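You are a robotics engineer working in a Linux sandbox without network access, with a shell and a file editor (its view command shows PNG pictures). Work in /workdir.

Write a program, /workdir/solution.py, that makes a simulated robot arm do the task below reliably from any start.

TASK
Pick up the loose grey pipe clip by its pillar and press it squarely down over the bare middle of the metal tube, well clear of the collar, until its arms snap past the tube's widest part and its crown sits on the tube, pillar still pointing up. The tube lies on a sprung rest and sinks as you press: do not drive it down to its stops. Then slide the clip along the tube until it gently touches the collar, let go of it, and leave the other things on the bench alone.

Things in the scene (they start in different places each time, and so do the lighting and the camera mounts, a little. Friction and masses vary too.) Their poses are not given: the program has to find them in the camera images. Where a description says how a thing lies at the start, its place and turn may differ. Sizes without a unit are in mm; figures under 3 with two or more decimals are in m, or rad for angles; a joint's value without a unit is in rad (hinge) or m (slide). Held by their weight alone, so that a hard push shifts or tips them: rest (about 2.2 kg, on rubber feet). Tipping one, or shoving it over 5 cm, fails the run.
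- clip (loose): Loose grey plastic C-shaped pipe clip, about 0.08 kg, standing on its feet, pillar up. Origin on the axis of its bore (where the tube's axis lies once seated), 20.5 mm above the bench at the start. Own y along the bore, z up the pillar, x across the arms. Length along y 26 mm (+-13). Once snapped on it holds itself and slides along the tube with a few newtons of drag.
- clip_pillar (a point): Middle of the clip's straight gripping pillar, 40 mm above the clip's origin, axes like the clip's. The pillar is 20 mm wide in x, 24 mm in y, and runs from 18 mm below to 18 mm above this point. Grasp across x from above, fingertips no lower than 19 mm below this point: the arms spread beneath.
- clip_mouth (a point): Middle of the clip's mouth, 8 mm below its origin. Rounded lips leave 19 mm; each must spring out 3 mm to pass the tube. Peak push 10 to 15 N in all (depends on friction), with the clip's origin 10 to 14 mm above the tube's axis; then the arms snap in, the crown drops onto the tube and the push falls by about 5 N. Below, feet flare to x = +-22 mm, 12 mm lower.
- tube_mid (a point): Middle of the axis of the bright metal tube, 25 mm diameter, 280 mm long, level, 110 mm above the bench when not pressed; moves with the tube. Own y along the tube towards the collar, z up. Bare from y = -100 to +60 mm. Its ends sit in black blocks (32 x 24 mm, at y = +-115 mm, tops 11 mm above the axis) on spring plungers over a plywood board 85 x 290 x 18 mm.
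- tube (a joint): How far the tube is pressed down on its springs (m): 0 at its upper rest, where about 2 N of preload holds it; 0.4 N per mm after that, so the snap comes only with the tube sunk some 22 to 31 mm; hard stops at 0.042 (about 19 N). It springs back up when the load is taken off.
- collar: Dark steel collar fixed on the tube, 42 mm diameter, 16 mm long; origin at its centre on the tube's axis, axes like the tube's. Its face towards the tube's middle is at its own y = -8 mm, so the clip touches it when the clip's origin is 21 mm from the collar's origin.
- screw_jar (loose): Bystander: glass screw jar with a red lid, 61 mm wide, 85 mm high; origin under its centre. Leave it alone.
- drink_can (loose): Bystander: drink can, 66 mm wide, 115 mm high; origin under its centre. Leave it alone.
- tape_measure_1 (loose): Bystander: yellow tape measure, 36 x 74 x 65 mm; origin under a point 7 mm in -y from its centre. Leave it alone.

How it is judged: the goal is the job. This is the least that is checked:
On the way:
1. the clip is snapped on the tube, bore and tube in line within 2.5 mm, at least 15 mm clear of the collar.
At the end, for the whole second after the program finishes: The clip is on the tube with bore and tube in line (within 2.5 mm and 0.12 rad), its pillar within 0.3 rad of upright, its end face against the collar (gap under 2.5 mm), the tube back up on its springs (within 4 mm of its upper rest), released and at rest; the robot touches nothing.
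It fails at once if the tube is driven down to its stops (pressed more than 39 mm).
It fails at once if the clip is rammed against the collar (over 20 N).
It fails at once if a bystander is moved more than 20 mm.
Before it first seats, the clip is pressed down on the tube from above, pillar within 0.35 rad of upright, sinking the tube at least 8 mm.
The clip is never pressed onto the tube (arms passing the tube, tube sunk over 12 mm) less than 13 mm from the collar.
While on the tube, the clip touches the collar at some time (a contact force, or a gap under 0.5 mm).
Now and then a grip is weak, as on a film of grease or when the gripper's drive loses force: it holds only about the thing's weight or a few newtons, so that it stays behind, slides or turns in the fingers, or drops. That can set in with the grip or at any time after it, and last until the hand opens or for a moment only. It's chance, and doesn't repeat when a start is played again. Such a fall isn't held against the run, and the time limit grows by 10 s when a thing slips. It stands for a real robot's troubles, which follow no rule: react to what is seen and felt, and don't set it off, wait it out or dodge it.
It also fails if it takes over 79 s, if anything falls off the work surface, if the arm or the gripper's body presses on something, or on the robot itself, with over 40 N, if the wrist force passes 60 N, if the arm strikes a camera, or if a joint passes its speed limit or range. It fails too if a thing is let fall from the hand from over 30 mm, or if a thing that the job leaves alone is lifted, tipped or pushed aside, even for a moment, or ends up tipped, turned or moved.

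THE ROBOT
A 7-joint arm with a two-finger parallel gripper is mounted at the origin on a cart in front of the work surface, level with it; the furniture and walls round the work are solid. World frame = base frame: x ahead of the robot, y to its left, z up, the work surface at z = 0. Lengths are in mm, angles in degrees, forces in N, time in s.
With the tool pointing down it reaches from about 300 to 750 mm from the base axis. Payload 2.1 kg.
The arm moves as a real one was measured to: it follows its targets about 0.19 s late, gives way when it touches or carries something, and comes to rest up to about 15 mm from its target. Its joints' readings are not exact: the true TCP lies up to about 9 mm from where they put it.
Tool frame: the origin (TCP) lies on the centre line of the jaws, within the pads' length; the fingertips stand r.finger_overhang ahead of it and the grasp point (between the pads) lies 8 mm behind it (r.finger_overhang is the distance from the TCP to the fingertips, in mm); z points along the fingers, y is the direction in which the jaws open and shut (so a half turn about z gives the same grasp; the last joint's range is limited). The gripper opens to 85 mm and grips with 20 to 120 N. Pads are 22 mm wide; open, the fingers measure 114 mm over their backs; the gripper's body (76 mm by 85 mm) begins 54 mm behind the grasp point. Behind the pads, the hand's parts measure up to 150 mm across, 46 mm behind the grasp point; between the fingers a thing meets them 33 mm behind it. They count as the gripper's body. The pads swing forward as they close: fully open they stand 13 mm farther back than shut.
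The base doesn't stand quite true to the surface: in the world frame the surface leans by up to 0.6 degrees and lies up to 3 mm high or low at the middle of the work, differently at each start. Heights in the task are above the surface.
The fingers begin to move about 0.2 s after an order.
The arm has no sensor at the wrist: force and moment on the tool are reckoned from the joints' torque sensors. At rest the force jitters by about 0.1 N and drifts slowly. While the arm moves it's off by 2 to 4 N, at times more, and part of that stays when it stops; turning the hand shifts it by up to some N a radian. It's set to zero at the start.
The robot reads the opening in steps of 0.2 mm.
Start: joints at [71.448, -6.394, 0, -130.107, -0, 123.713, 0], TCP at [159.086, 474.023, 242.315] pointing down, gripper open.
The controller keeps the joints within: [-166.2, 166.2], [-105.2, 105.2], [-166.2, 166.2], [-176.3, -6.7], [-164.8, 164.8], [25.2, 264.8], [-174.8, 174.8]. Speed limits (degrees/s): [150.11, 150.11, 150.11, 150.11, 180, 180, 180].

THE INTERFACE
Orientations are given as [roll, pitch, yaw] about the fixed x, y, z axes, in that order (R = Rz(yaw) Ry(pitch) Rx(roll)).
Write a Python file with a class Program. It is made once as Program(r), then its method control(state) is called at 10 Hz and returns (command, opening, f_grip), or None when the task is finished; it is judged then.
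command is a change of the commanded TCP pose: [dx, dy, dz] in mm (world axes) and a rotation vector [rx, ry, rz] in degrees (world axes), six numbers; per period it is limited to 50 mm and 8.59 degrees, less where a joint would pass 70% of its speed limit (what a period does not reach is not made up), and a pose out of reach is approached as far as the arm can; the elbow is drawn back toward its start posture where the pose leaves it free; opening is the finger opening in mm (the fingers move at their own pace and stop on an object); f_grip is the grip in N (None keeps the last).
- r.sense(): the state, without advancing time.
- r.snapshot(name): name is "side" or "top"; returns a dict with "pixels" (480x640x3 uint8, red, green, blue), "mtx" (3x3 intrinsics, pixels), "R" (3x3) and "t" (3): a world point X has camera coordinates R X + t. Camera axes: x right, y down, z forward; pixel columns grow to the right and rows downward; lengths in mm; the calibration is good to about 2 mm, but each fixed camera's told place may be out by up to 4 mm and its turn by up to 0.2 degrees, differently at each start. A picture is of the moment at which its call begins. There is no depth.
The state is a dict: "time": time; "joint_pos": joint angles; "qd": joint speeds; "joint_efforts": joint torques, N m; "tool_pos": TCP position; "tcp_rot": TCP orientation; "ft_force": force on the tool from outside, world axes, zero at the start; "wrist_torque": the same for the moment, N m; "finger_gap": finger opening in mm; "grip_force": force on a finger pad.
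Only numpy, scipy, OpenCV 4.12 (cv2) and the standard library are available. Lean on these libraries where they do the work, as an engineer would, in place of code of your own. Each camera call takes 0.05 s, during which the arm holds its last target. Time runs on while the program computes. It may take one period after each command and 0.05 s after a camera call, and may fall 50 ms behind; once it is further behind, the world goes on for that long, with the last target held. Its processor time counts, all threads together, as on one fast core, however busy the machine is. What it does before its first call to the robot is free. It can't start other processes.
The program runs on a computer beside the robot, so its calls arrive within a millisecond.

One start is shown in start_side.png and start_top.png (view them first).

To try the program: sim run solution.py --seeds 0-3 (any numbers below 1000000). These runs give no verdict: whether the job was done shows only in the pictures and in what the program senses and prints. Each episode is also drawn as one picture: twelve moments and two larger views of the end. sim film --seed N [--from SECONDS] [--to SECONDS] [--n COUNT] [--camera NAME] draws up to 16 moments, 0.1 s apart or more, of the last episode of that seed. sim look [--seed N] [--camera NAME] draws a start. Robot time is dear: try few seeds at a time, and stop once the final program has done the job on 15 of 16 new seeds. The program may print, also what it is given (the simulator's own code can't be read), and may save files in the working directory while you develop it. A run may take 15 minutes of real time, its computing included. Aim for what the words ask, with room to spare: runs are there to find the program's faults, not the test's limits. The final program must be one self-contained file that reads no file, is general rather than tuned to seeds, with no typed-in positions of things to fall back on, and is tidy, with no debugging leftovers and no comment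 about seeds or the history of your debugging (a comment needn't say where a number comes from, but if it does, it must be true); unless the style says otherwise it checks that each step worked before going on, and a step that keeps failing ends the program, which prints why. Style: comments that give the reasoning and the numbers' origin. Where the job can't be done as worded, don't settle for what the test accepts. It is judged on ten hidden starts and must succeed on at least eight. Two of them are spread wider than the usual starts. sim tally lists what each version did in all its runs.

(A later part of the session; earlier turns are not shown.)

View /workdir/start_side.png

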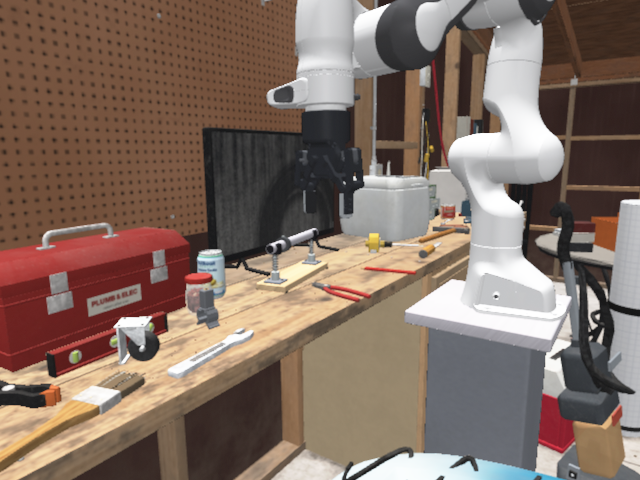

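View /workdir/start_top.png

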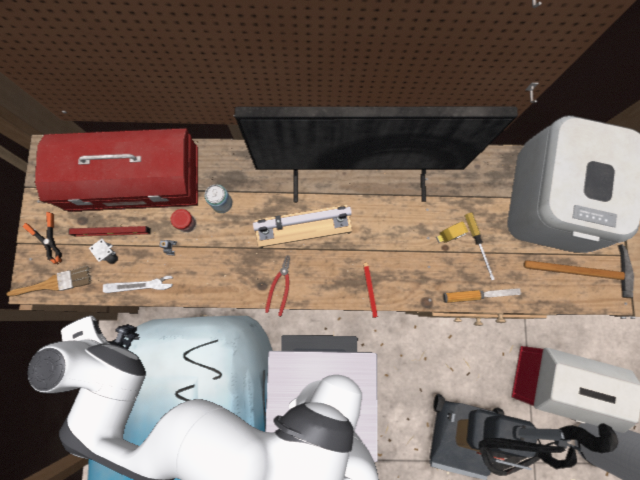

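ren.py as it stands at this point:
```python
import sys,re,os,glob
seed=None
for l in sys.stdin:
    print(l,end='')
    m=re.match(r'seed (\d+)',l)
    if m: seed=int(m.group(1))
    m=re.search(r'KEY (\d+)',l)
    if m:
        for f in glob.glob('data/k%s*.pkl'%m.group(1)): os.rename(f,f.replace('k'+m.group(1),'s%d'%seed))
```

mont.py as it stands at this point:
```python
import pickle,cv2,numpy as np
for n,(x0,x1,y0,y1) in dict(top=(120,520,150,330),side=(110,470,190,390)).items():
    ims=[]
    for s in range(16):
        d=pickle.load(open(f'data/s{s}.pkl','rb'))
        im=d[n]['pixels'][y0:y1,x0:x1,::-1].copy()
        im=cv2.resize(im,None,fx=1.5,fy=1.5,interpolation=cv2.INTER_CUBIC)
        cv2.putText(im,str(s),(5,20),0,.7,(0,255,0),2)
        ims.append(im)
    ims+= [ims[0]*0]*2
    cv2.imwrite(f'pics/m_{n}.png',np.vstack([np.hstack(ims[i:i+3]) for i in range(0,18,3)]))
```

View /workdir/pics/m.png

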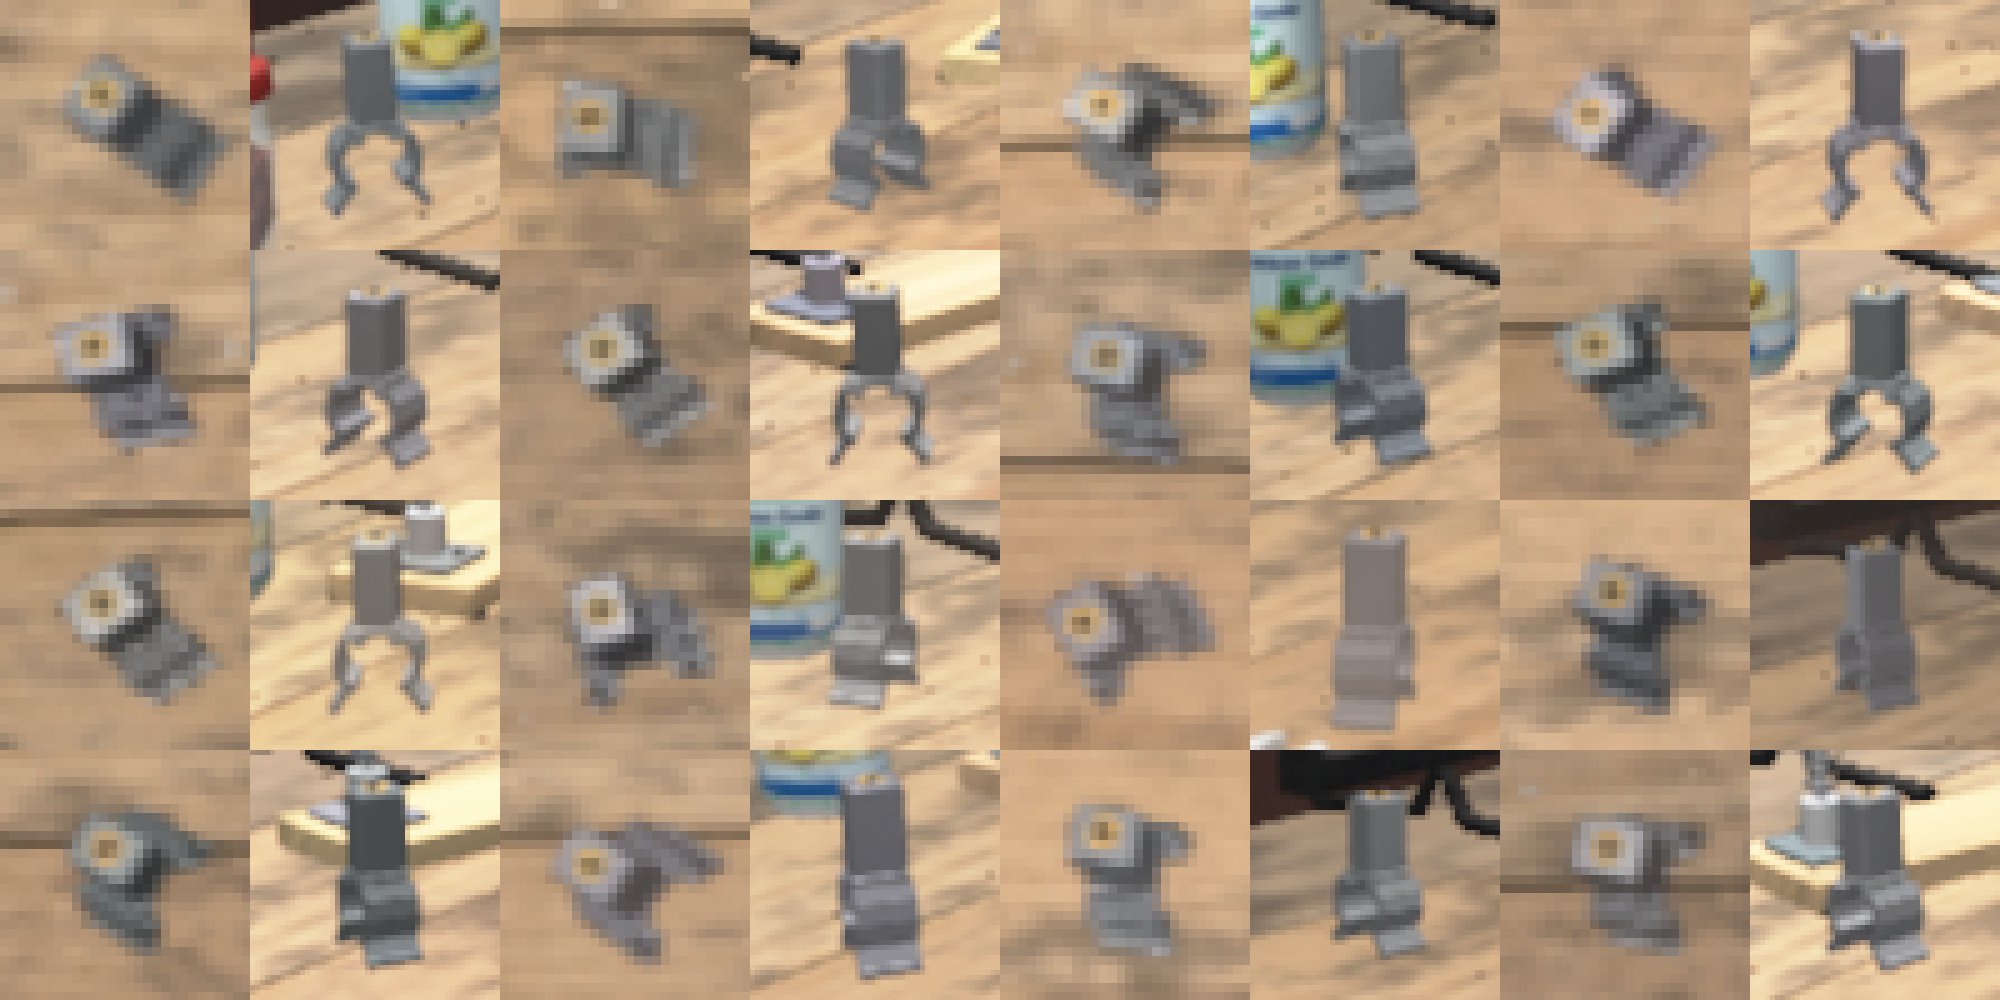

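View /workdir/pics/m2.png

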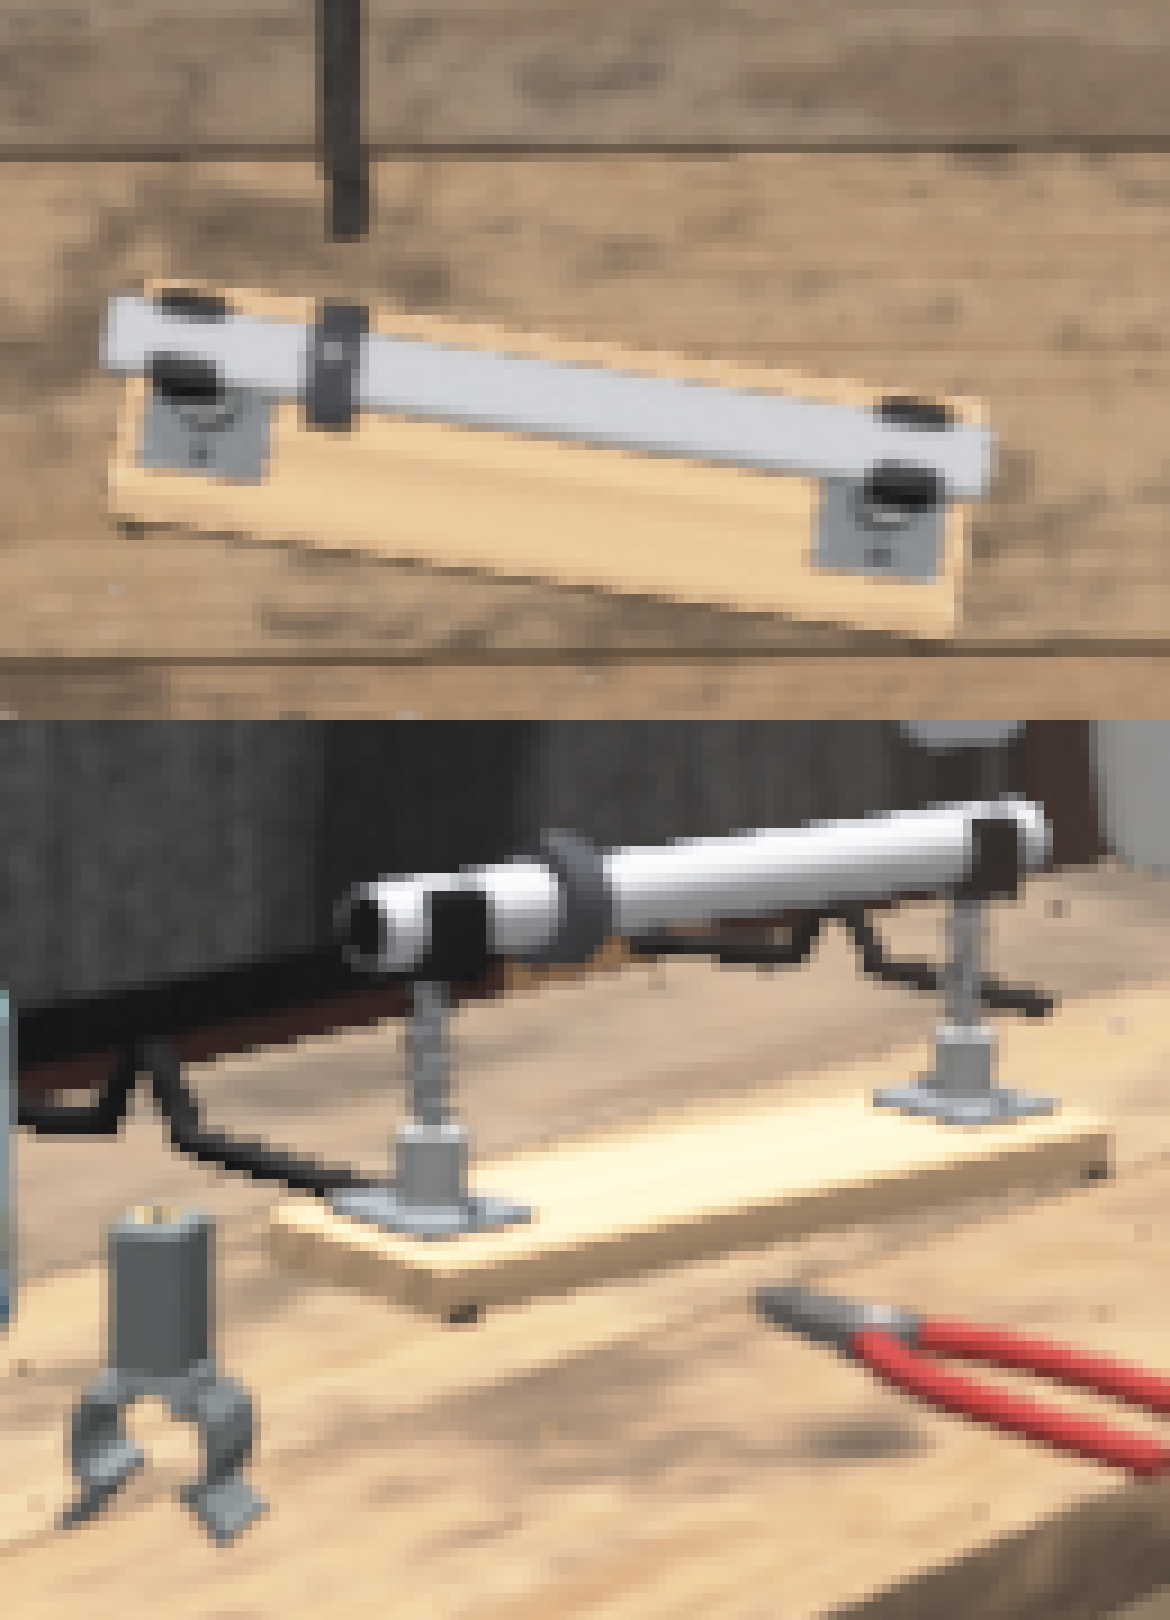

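```bash
cd /workdir; cat > v0.py <<'E'
import numpy as np, cv2, pickle
from scipy.optimize import minimize, least_squares
from scipy.spatial.transform import Rotation as Rot
def rz(a):
    c,s=np.cos(a),np.sin(a); return np.array([[c,-s,0],[s,c,0],[0,0,1.]])
class View:
    def __init__(s,d):
        s.rgb=d['pixels'].astype(np.float32); s.K=np.array(d['mtx']); s.R=np.array(d['R']); s.t=np.array(d['t']); s.c=-s.R.T@s.t
        s.P=s.K@s.R; s.q=s.K@s.t
    def proj(s,X):
        h=X@s.P.T+s.q; return h[...,:2]/h[...,2:]
    def ray(s,uv,z):
        d=np.linalg.solve(s.P,[uv[0],uv[1],1.]); return s.c+d*(z-s.c[2])/d[2]
def prism(prof,h): return np.array([(x,y,z) for x,z in prof for y in(-h,h)],float)
def clip_parts(p=None):
    p=dict(ro=19.5,ri=14.5,lx=9.5,fx=22,ft=3,pz=58,cz=22) if p is None else p
    parts=[prism([(-10,p['ri']),(10,p['ri']),(10,p['pz']),(-10,p['pz'])],12)]
    ro,ri=p['ro'],p['ri']
    st=[((ri*np.sin(a),ri*np.cos(a)),(ro*np.sin(a),ro*np.cos(a))) for a in np.radians([0,35,65,95])]
    st+=[((p['lx'],-8),(p.get('lo',17),-9)),((p['fx']-p['ft'],-20.5),(p['fx']+.5,-19.5))]
    for sg in(1,-1):
        for a,b in zip(st,st[1:]):
            parts.append(prism([(sg*x,z) for x,z in(a[0],a[1],b[1],b[0])],13))
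    return np.array(parts)
SS=4
def sil(view,parts,box,shift=(0,0)):
    x0,y0,w,h=box
    uv=(view.proj(parts)+shift-(x0,y0)+.5)*SS-.5
    im=np.zeros((h*SS,w*SS),np.uint8)
    for q in np.rint(uv*16).astype(np.int32): cv2.fillConvexPoly(im,cv2.convexHull(q),255,8,4)
    return cv2.resize(im,(w,h),interpolation=cv2.INTER_AREA).astype(np.float32)/255
def load(s):
    d=pickle.load(open(f'data/s{s}.pkl','rb')); return View(d['top']),View(d['side'])
E
cat > t1.py <<'E'
from v0 import *
ims=[]
for s in (0,6,10,11,13,15):
    T,S=load(s)
    row=[]
    for V,(x0,x1,y0,y1) in((T,(100,400,160,320)),(S,(120,420,200,360))):
        c=V.rgb[y0:y1,x0:x1]
        ch=(c[...,0]-c[...,2])/(c[...,0]+c[...,2]+10)
        row.append(cv2.resize(np.clip((ch+.1)*600,0,255).astype(np.uint8),None,fx=3,fy=2,interpolation=cv2.INTER_NEAREST))
    ims.append(np.hstack(row))
cv2.imwrite('pics/m.png',np.vstack(ims))
E
python3 t1.py
```

View /workdir/pics/m.png

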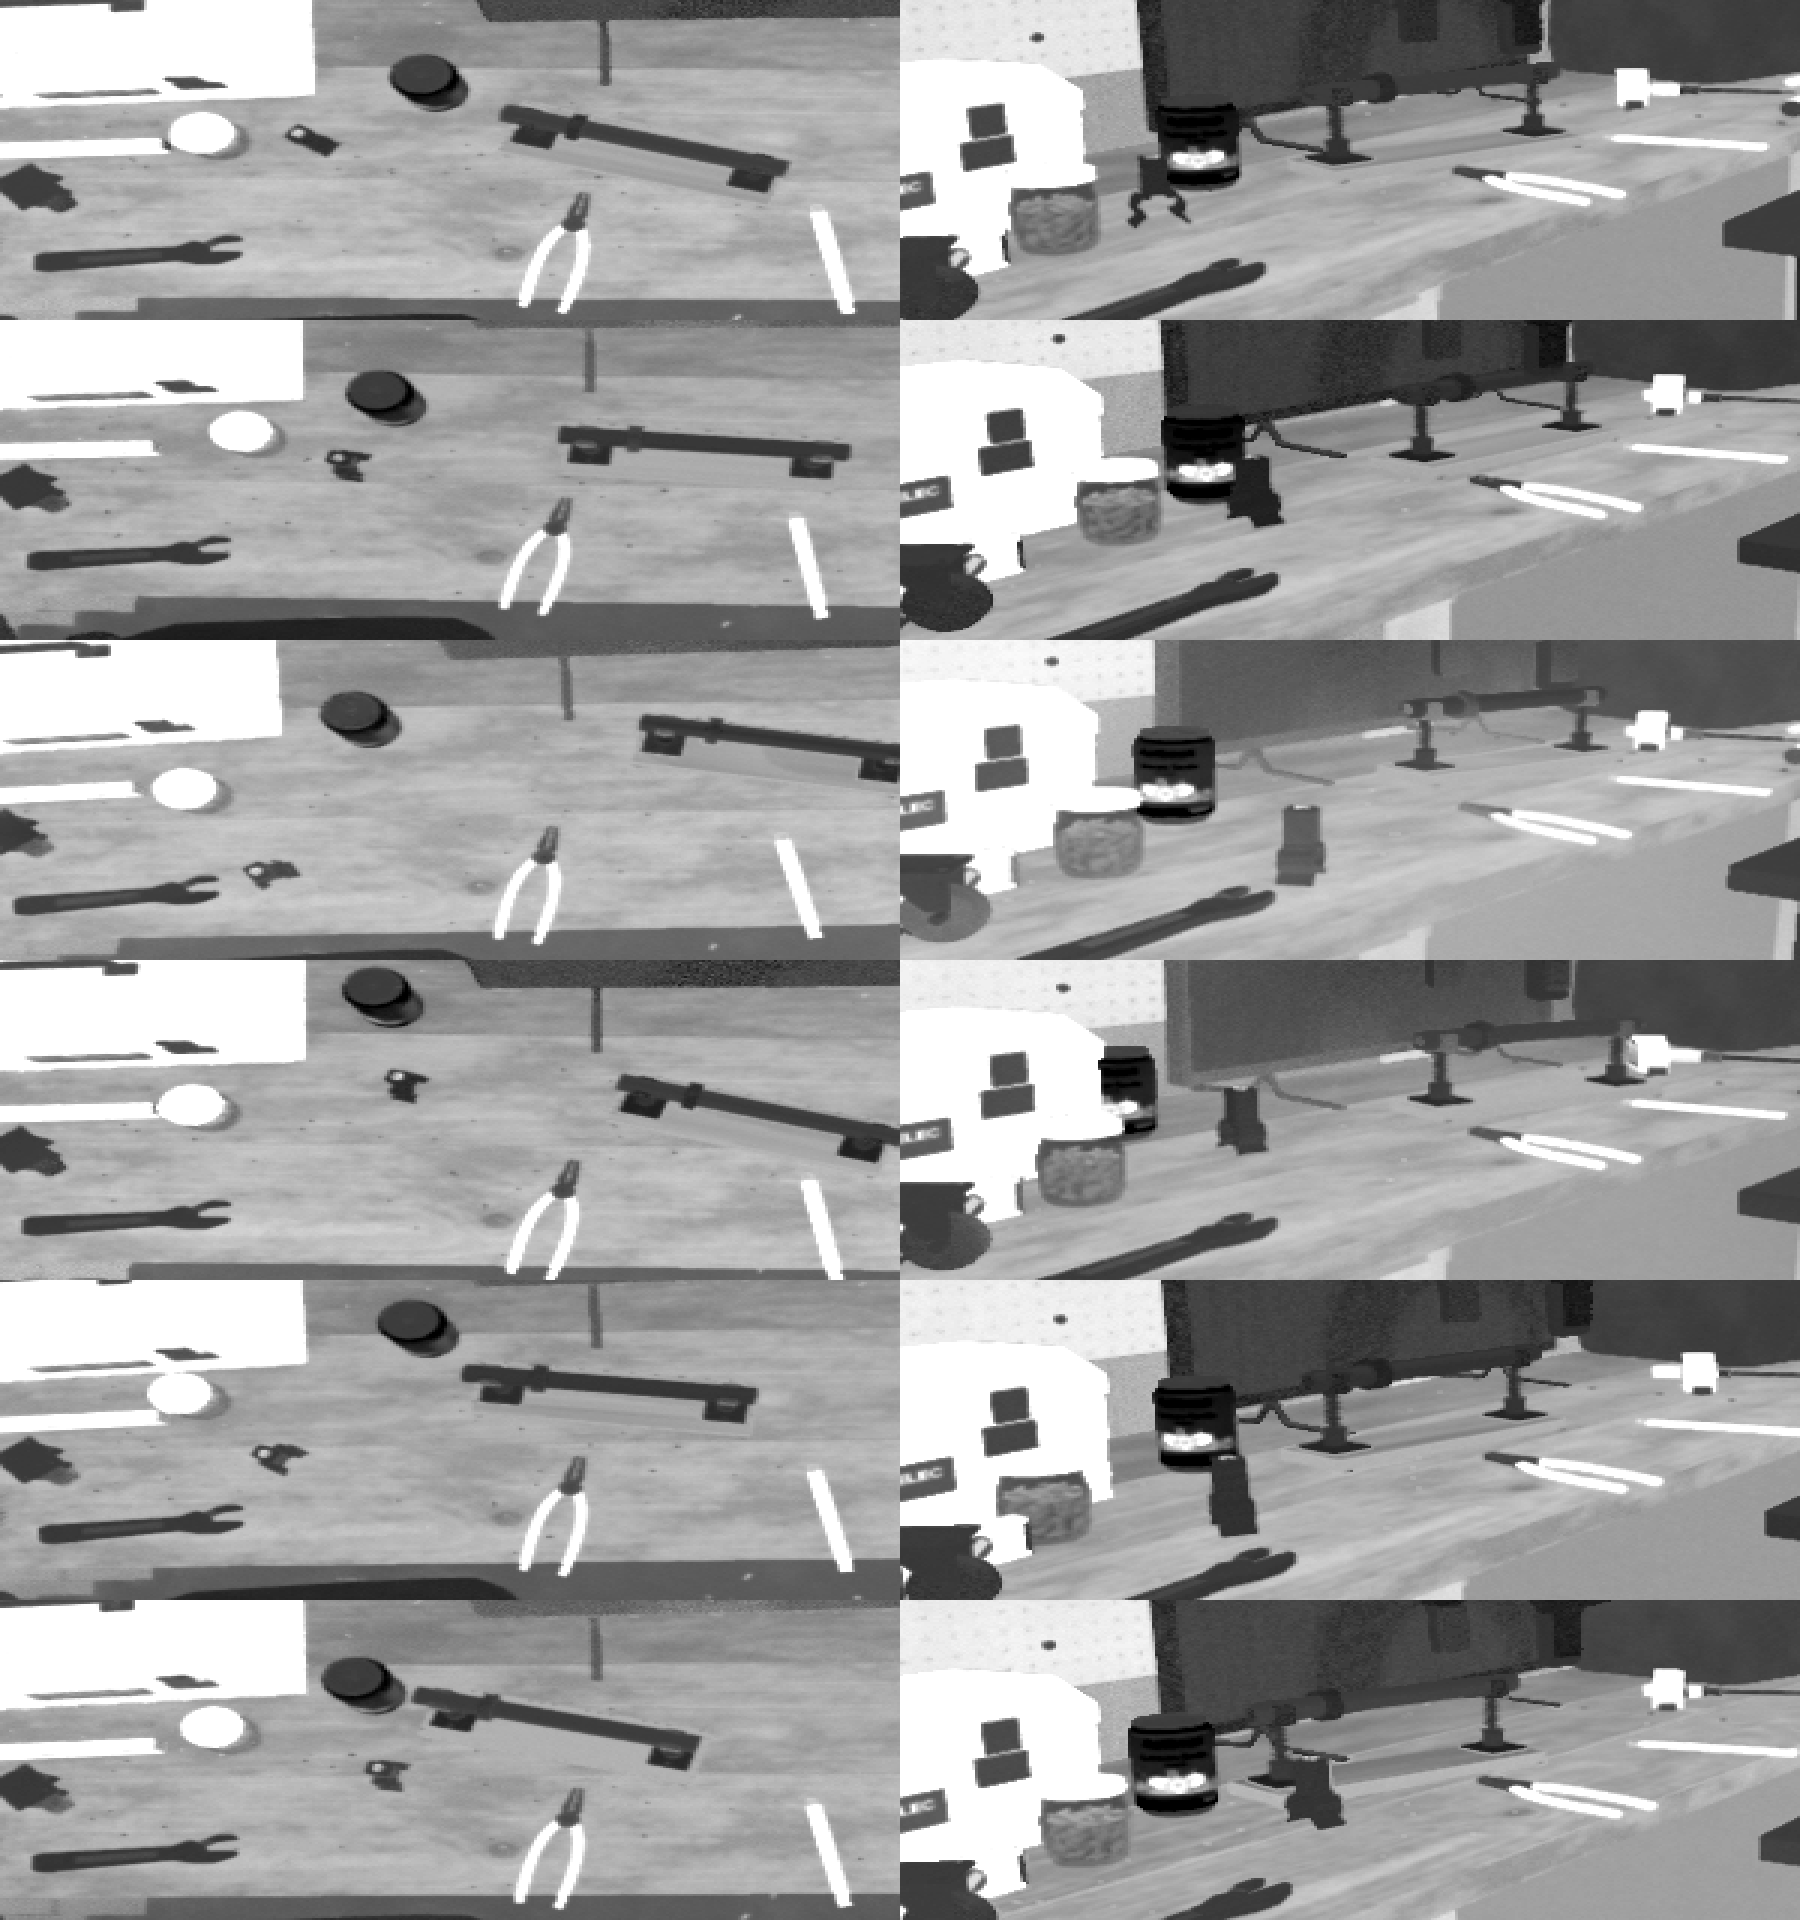

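```bash
cd /workdir; cat > v1.py <<'E'
from v0 import *
import time
def chroma(c): return (c[...,0]-c[...,2])/(c[...,0]+c[...,2]+10)
def crop(a,b): return a[b[1]:b[1]+b[3],b[0]:b[0]+b[2]]
def boxof(V,X,m):
    uv=V.proj(X.reshape(-1,3)); a=np.floor(uv.min(0)-m).astype(int); b=np.ceil(uv.max(0)+m).astype(int)
    a=np.maximum(a,0); b=np.minimum(b,(639,479))
    return (a[0],a[1],b[0]-a[0]+1,b[1]-a[1]+1)
def grey(V,box,inner):
    ch=chroma(crop(V.rgb,box))
    g=np.percentile(ch[inner],25); w=np.median(ch[ch>g+.08]) if (ch>g+.08).any() else g+.2
    w=g+.85*(w-g)
    return np.clip((w-ch)/(w-g),0,1)
BR=np.array([[(5.5*np.cos(a),5.5*np.sin(a),58) for a in np.arange(8)*np.pi/4]])
def model(V,box,P,pos,yaw,shift=(0,0)):
    R=rz(yaw)
    return sil(V,P@R.T+pos,box,shift)-sil(V,BR@R.T+pos,box,shift)
def cands(T):
    ch=chroma(T.rgb); bg=cv2.medianBlur(np.clip(ch*400,0,255).astype(np.uint8),41)/400
    m=((ch<.55*bg)&(bg>.12)).astype(np.uint8)
    n,l,st,ce=cv2.connectedComponentsWithStats(m)
    out=[]
    for i in range(1,n):
        p=T.ray(ce[i],35)
        if 60<st[i,4]<300 and max(st[i,2:4])<36 and p[0]>300 and np.hypot(*p[:2])<820: out.append(p)
    return out
def fit(T,S,p,P):
    pos=np.array([p[0],p[1],20.5])
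    hull=np.array([(x,y,z) for x in(-26,26) for y in(-26,26) for z in(-21,58)])+pos
    bt,bs=boxof(T,hull,2),boxof(S,hull,5)
    gt=grey(T,bt,model(T,bt,P,pos,0)>.5); gs=grey(S,bs,model(S,bs,P,pos,0)>.5)
    best=[]
    for yaw in np.radians(np.arange(0,180,15)):
        sc=0;sh=[]
        for V,b,g,m in((T,bt,gt,3),(S,bs,gs,5)):
            a=model(V,b,P,pos,yaw)[m:-m,m:-m]
            r=cv2.matchTemplate(g,a,cv2.TM_CCOEFF_NORMED); _,v,_,loc=cv2.minMaxLoc(r); sc+=v; sh.append(np.array(loc)-m)
        best.append((sc,yaw,sh))
    sc,yaw,sh=max(best,key=lambda t:t[0])
    p0=T.ray(T.proj(pos)+sh[0],20.5); ss=S.proj(pos)+sh[1]-S.proj(p0)
    def res(x,P=P):
        q=np.array([x[0],x[1],20.5]); 
        return np.r_[(model(T,bt,P,q,x[2]/20)-gt).ravel(),.7*(model(S,bs,P,q,x[2]/20,x[3:5]/2)-gs).ravel()]
    x0=np.r_[p0[:2],yaw*20,ss*2]
    def jac(x): return np.array([(res(x+e)-res(x-e))/1.6 for e in np.eye(5)*.8]).T
    o=least_squares(res,x0,jac,loss='soft_l1',f_scale=.3,max_nfev=8)
    x=o.x; q=np.array([x[0],x[1],20.5])
    return sc,x,res,(gt,model(T,bt,P,q,x[2]/20),gs,model(S,bs,P,q,x[2]/20,x[3:5]/2))
if __name__=='__main__':
    P=clip_parts(); ims=[]; fits=[]
    for s in range(16):
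        T,S=load(s); t=time.time()
        rs=[fit(T,S,p,P) for p in cands(T)]
        rs.sort(key=lambda r:-r[0]); sc,x,res,(a,b,c,d)=rs[0]; fits.append((x,res))
        print(s,[round(r[0],2) for r in rs],x[:2].round(1),np.degrees(x[2]/20).round(1),(x[3:]/2).round(1),round(time.time()-t,2))
        f=lambda u,v:cv2.resize(np.clip(np.dstack([u,v,v])*255,0,255).astype(np.uint8),(220,250),interpolation=0)
        ims.append(np.hstack([f(a,b),f(c,d)]))
    cv2.imwrite('pics/m.png',np.vstack([np.hstack(ims[i:i+4]) for i in range(0,16,4)]))
    keys=['ro','ri','lx','fx','ft','pz','lo']; p0=np.array([19.5,14.5,9.5,22,3,58,17])
    def R(p):
        P=clip_parts(dict(zip(keys,p))); return np.concatenate([r(x,P) for x,r in fits])
    o=least_squares(R,p0,lambda p:np.array([(R(p+e)-R(p-e))/1.6 for e in np.eye(7)*.8]).T,loss='soft_l1',f_scale=.3,max_nfev=8)
    print(dict(zip(keys,o.x.round(1))))
E
python3 v1.py
```

View /workdir/pics/m.png

```text
0 [1.56, 0.75, 0.71, 0.7, 0.5, 0.43] [514.7 390.2] 55.2 [1.6 0.7] 0.58
1 [1.83, 0.98, 0.91, 0.67, 0.62, 0.49, 0.47, 0.4] [413.9 252.4] 78.7 [ 1.1 -0.8] 0.76
2 [1.62, 0.79, 0.59, 0.55, 0.46, 0.44] [460.3 342.8] 145.4 [-0.2  0.9] 0.54
3 [1.82, 0.81, 0.62, 0.56, 0.54, 0.42] [373.3 351.5] 47.5 [-1.6 -0.1] 0.52
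4 [1.8, 0.77, 0.75, 0.67, 0.53, 0.47, 0.45] [454.2 342.2] 19.4 [-0.2 -1.1] 0.66
5 [1.54, 0.95, 0.7, 0.7, 0.64, 0.63, 0.47] [398.2 315.4] 37.6 [ 0.1 -0.8] 0.66
6 [1.62, 0.79, 0.59, 0.5, 0.47, 0.22] [478.9 335. ] 167.0 [-0.5 -2.8] 0.61
7 [1.79, 0.81, 0.7, 0.51, 0.47, 0.43] [435.6 351.6] 31.7 [-1.3 -1.2] 0.52
8 [1.58, 0.77, 0.69, 0.65, 0.59, 0.52] [413.2 337.4] 37.3 [ 0.4 -0.9] 0.6
9 [1.57, 0.79, 0.75, 0.69, 0.67, 0.58, 0.45] [517.1 307.1] 111.2 [-0.7  2.7] 0.66
10 [1.87, 0.97, 0.79, 0.63, 0.58, 0.5, 0.44] [365.5 400.3] 122.1 [-0.3 -0.9] 0.64
11 [1.78, 0.81, 0.6, 0.59, 0.57, 0.47] [537.6 281.8] 157.8 [-4.9 -0.3] 0.55
12 [1.77, 0.89, 0.78, 0.72, 0.56, 0.48] [441.6 308.6] 147.8 [-0.3 -1. ] 0.57
13 [1.68, 0.95, 0.81, 0.77, 0.74, 0.69, 0.52] [441.4 416.9] 144.2 [ 4.5 -1. ] 0.65
14 [1.66, 1.06, 0.77, 0.64, 0.61, 0.57, 0.5, 0.48] [568.8 284.5] 166.1 [-0.4  0.3] 0.77
15 [1.68, 1.03, 0.69, 0.63, 0.59, 0.53, 0.45] [455.2 302.4] 168.7 [-0.   1.3] 0.7
{'ro': np.float64(19.3), 'ri': np.float64(16.6), 'lx': np.float64(10.4), 'fx': np.float64(20.6), 'ft': np.float64(0.5), 'pz': np.float64(55.7), 'lo': np.float64(14.3)}
```

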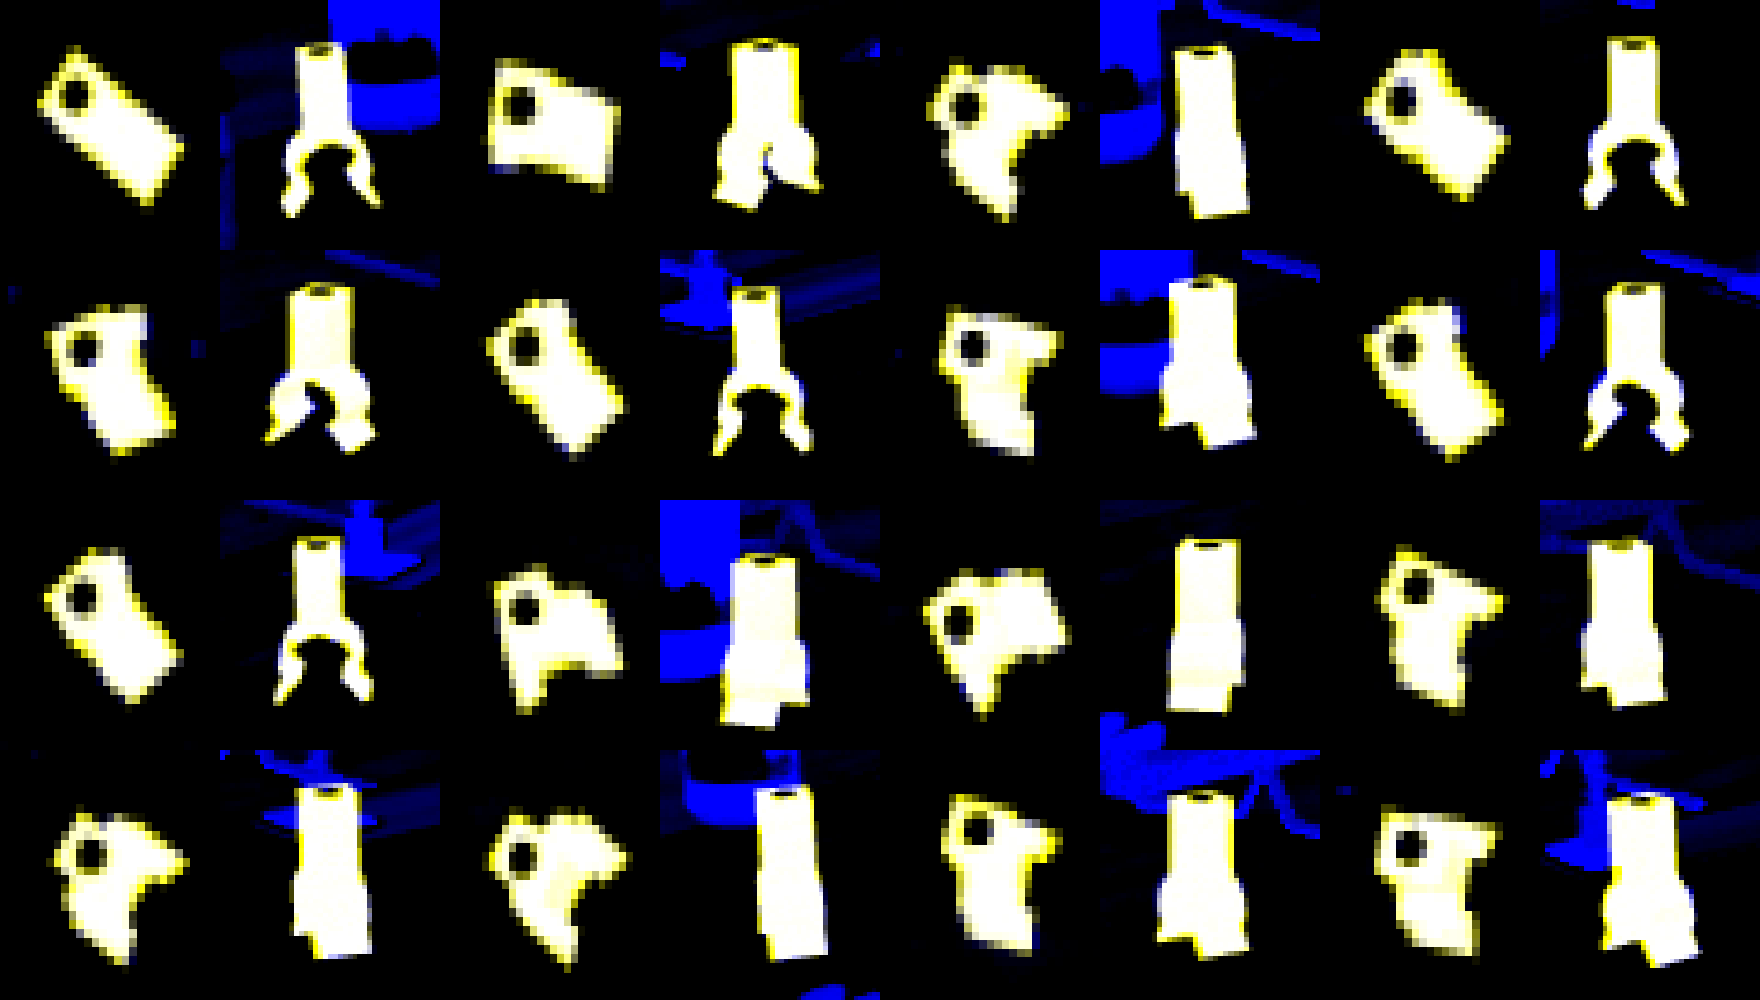

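```bash
cd /workdir; cat > v2.py <<'E'
from v1 import *
def plan(V,z,c,yaw,hx,hy,step):
    gx,gy=np.meshgrid(np.arange(-hx,hx+.1,step),np.arange(-hy,hy+.1,step),indexing='ij')
    X=np.stack([gx,gy,0*gx],-1)@rz(yaw).T+(c[0],c[1],z)
    uv=V.proj(X).astype(np.float32)
    return cv2.remap(V.rgb,uv[...,0],uv[...,1],cv2.INTER_LINEAR)
def tube_coarse(T):
    st=3.;im=plan(T,110,(540,0),0,300,600,st)
    f=im[...,2]-.3*im[...,0]
    g=np.arange(-51,52)*st; gx,gy=np.meshgrid(g,g,indexing='ij'); best=[]
    for yaw in np.radians(np.arange(0,360,4)):
        x=gx*np.cos(yaw)+gy*np.sin(yaw); y=-gx*np.sin(yaw)+gy*np.cos(yaw)
        t=((abs(x)<12.5)&(abs(y)<140))*1.-((abs(x)>12.5)&(abs(x)<25)&(abs(y)<140))*1.
        t[(abs(x)<12.5)&(abs(y-68)<8)]=-2
        t[(abs(x)<12.5)&(abs(y)>140)&(abs(y)<150)]=-1
        t[t!=0]-=t[t!=0].mean()
        r=cv2.matchTemplate(f,t.astype(np.float32),cv2.TM_CCORR); _,v,_,l=cv2.minMaxLoc(r)
        best.append((v/np.abs(t).sum(),yaw,np.array([240+(l[1]+51)*st,-600+(l[0]+51)*st])))
    return max(best,key=lambda b:b[0])
if __name__=='__main__':
    ims=[]
    for s in range(16):
        T,S=load(s);t=time.time(); v,yaw,c=tube_coarse(T); print(s,v,np.degrees(yaw),c,time.time()-t)
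        ims.append(plan(T,110,c,yaw,35,160,.5)[...,::-1])
    cv2.imwrite('pics/m.png',np.vstack([np.hstack(ims[i:i+2]) for i in range(0,16,2)]))
E
python3 v2.py
(echo "import pickle"; sed '/^if __name__/,$d' v0.py;  sed '/^if __name__/,$d;/^from v/d' v1.py; sed '/^if __name__/,$d;/^from v/d' v2.py; cat <<'E'
def down(psi): return Rot.from_euler('xyz',[np.pi,0,psi])
class Program:
    def __init__(s,r):
        s.r=r; s.log=[]; s.shots=[]; s.g=s.run(); s.open=85; s.f=40
        st=r.sense(); s.p=st['tool_pos'].copy(); s.R=Rot.from_euler('xyz',st['tcp_rot'],degrees=True)
    def control(s,st):
        s.st=st; s.log.append(dict(st,cp=s.p.copy(),cr=s.R.as_euler('xyz',degrees=True)))
        c=next(s.g,None)
        if c is None:
            k='%d'%(abs(s.shots[0]['top']['t'][0])*1e5); print('KEY',k)
            pickle.dump((s.log,s.shots),open('data/k%s_e.pkl'%k,'wb')); return None
        return c,s.open,s.f
    def shot(s,name):
        d={n:s.r.snapshot(n) for n in('side','top')}; d['st']=s.st; d['name']=name; s.shots.append(d)
        e=(Rot.from_euler('xyz',s.st['tcp_rot'],degrees=True)*s.R.inv()).as_rotvec(degrees=True)
        print(name,round(s.st['time'],1),(s.st['tool_pos']-s.p).round(1),e.round(2),s.st['ft_force'].round(1),round(s.st['finger_gap'],1),s.st['joint_pos'].round()); return d
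    def wait(s,n):
        for i in range(n): yield np.zeros(6)
    def move(s,p,R,T):
        dp=np.array(p)-s.p; dr=(R*s.R.inv()).as_rotvec(); n=int(T*10); u=np.arange(n+1)/n; u=np.diff(u*u*(3-2*u))
        for k in u:
            s.p=s.p+k*dp; s.R=Rot.from_rotvec(k*dr)*s.R
            yield np.r_[k*dp,np.degrees(k*dr)]
    def settle(s,p,R):
        for i in range(2):
            yield from s.wait(5)
            e=R*Rot.from_euler('xyz',s.st['tcp_rot'],degrees=True).inv()
            yield from s.move(s.p+p-s.st['tool_pos'],e*s.R,.2)
        yield from s.wait(5)
        print('  left',(s.st['tool_pos']-p).round(1),(R*Rot.from_euler('xyz',s.st['tcp_rot'],degrees=True).inv()).as_rotvec(degrees=True).round(2))
    def run(s):
        d=s.shot('start'); T,S=View(d['top']),View(d['side'])
        x=max([fit(T,S,p,clip_parts()) for p in cands(T)],key=lambda r:r[0])[1]
        v,ty,tc=tube_coarse(T); yield from s.wait(1)
        psi=x[2]/20+np.pi/2; psi=(psi)%np.pi
        R=down(psi); s.open=55
        p=np.r_[x[:2],200]; yield from s.move(p,R,2.5); yield from s.wait(6); s.shot('high')
        p=np.r_[x[:2],105]; yield from s.move(p,R,1); yield from s.settle(p,R); s.shot('hover')
        p=np.r_[x[:2],62]; yield from s.move(s.p-[0,0,43],s.R,1); yield from s.settle(p,R); s.shot('low')
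        s.open=0; yield from s.wait(15); s.shot('grip')
        yield from s.move(s.p+[0,0,40],s.R,1);yield from s.wait(6); s.shot('lift')
        yield from s.move(s.p+[0,0,110],s.R,1)
        R=down(ty+np.pi/2); p=np.r_[tc,210]
        yield from s.move(p,R,2.5); yield from s.settle(p,R); s.shot('over')
        p=np.r_[tc,190];yield from s.move(s.p-[0,0,20],s.R,1); yield from s.settle(p,R); s.shot('over2')
        for i in range(8):
            for k in range(10):
                if s.st['ft_force'][2]>17: break
                yield from s.move(s.p-[0,0,1],s.R,.1)
            s.shot('press%d'%i)
        yield from s.wait(6); s.shot('pressed')
        for i in range(30): yield from s.move(s.p+[0,0,1],s.R,.1)
        yield from s.wait(6); s.shot('up')
        for i in range(60): yield from s.move(s.p+rz(ty)[:,1],s.R,.1)
        yield from s.wait(6); s.shot('slid')
E
) > ex1.py; sim run ex1.py --seeds 7 | python3 ren.py
```

View /workdir/pics/m.png

```text
0 28.595578503221496 344.0 [501.  51.] 0.160750150680542
1 22.47880428292817 16.0 [507. -66.] 0.17316627502441406
2 26.541055020109226 344.0 [ 513. -135.] 0.1773676872253418
3 25.74647729187021 4.0 [495. -78.] 0.16183209419250488
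4 31.639960854609036 348.0 [540. -81.] 0.16417837142944336
5 31.369693804769962 352.0 [519.  84.] 0.1602492332458496
6 29.686333094436723 356.0 [504. -27.] 0.17598676681518555
7 28.399893663546145 352.0 [522.  24.] 0.19066214561462402
8 31.240075803198927 8.0 [525.  87.] 0.18578314781188965
9 25.311901329956623 8.0 [ 513. -174.] 0.17403149604797363
10 31.108257449008647 348.0 [ 546. -120.] 0.15737080574035645
11 26.358466524007415 344.0 [489. -72.] 0.16153836250305176
12 35.65446868321458 348.0 [528.  87.] 0.15910863876342773
13 30.818812532374935 352.0 [531.  78.] 0.16696763038635254
14 26.98480253836121 12.000000000000002 [ 495. -102.] 0.16941189765930176
15 26.396975846323347 344.0 [519. 126.] 0.1690666675567627
seed 7: ran (42.74 s, 0.34 s of it while the program computed)
  peaks (forces smoothed over 0.04 s; joint_speed as a share of its limit): {'wrist_N': 12.41, 'joint_speed': 0.28}
  printed:
    start 0.0 [0. 0. 0.] [0. 0. 0.] [0. 0. 0.] 85.5 [  71.   -6.    0. -130.    0.  124.   -0.]
    high 3.6 [-4.6 -5.  -1.3] [-0.73  0.2  -0.53] [-1.6  0.4 -0. ] 55.1 [  50.    6.  -11. -122.    1.  127.  -83.]
      left [ 1.   1.5 -1. ] [-0.1  -0.14  0.04]
    hover 6.6 [ 1.3 -0.8 -4. ] [-1.12  0.54 -0.54] [-0.8  0.4  1.3] 55.1 [  42.   16.   -4. -125.    2.  140.  -84.]
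      left [-2.2 -0.5 -0.2] [-0.3  -0.22  0.11]
    low 9.6 [-6.5 -4.   0.8] [-0.3   0.91 -0.79] [-1.7  0.7  0.6] 55.1 [  41.   20.   -2. -126.    2.  146.  -84.]
    grip 11.2 [-5.9 -3.4  1.2] [-0.17  0.89 -0.75] [-1.6  0.9 -0. ] 19.3 [  40.   20.   -1. -126.    2.  146.  -84.]
    lift 12.9 [ 1.1  2.8 -8. ] [ 0.74 -0.08 -0.62] [-1.1  1.7 -0.8] 19.3 [  40.   17.   -1. -125.    2.  143.  -84.]
      left [ 0.3  0.1 -0.2] [-0.03  0.26 -0.  ]
    over 18.4 [-1.6  3.4 -5. ] [ 1.2  -0.65  0.35] [-0.6  0.  -0.5] 19.3 [  10.   -0.   -7. -128.   -0.  128.  -79.]
      left [ 1.  -0.3 -1.1] [ 0.13 -0.06  0.  ]
    over2 21.4 [-2.1  1.7 -2. ] [0.65 1.19 0.31] [-1.  -0.5  0.7] 19.3 [   6.    2.   -3. -129.   -0.  131.  -79.]
    press0 22.5 [-3.2  1.7  1.4] [0.66 1.09 0.31] [-0.2  0.3 -0.1] 19.3 [   5.    2.   -3. -130.   -0.  132.  -79.]
    press1 23.6 [-3.1  1.6  1.4] [0.64 1.09 0.31] [-0.5  0.4 -1.3] 19.3 [   5.    3.   -2. -130.   -0.  133.  -79.]
    press2 24.7 [-1.   1.4  5.4] [0.65 0.71 0.29] [-0.7 -0.6  1.7] 19.3 [   4.    4.   -2. -131.   -0.  135.  -79.]
    press3 25.8 [-1.1  1.5  9.2] [0.66 0.57 0.28] [-0.8 -0.2  5.6] 19.3 [   4.    4.   -2. -131.   -0.  136.  -79.]
    press4 26.9 [-1.1  1.6 13. ] [0.66 0.46 0.24] [-0.8 -0.   6.7] 19.3 [   4.    5.   -1. -131.   -0.  137.  -79.]
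    press5 28.0 [-1.   1.8 16.6] [0.66 0.36 0.2 ] [-2.  -0.6  9.7] 19.3 [   4.    5.   -1. -132.   -0.  138.  -79.]
    press6 29.1 [-1.   1.9 20.1] [0.65 0.26 0.15] [-2.2  0.9 11.1] 19.3 [   4.    6.   -1. -132.   -0.  139.  -79.]
    press7 30.2 [-1.   1.9 18.6] [0.63 0.24 0.09] [-2.6  0.7  9.7] 19.3 [   4.    7.   -1. -133.   -0.  140.  -79.]
    pressed 30.9 [-1.   2.  15.4] [0.62 0.32 0.1 ] [-3.3  0.6 10.7] 19.3 [   4.    7.   -1. -133.   -0.  141.  -79.]
    up 34.6 [-1.   1.8 -1.4] [ 0.68 -0.13  0.06] [-3.4 -0.4  4.6] 19.3 [   4.    6.   -1. -133.   -0.  140.  -79.]
    slid 41.3 [-1.5 -8.8  3. ] [ 0.64 -0.84 -0.04] [-1.3 -4.5  2.9] 19.3 [   8.    7.    0. -131.   -1.  139.  -73.]
    KEY 289963
seed 7 drawn, picture: /workdir/pics/film_19_7.png
1 run
[ WARN:0@3.711] global loadsave.cpp:1063 imwrite_ Unsupported depth image for selected encoder is fallbacked to CV_8U.
```

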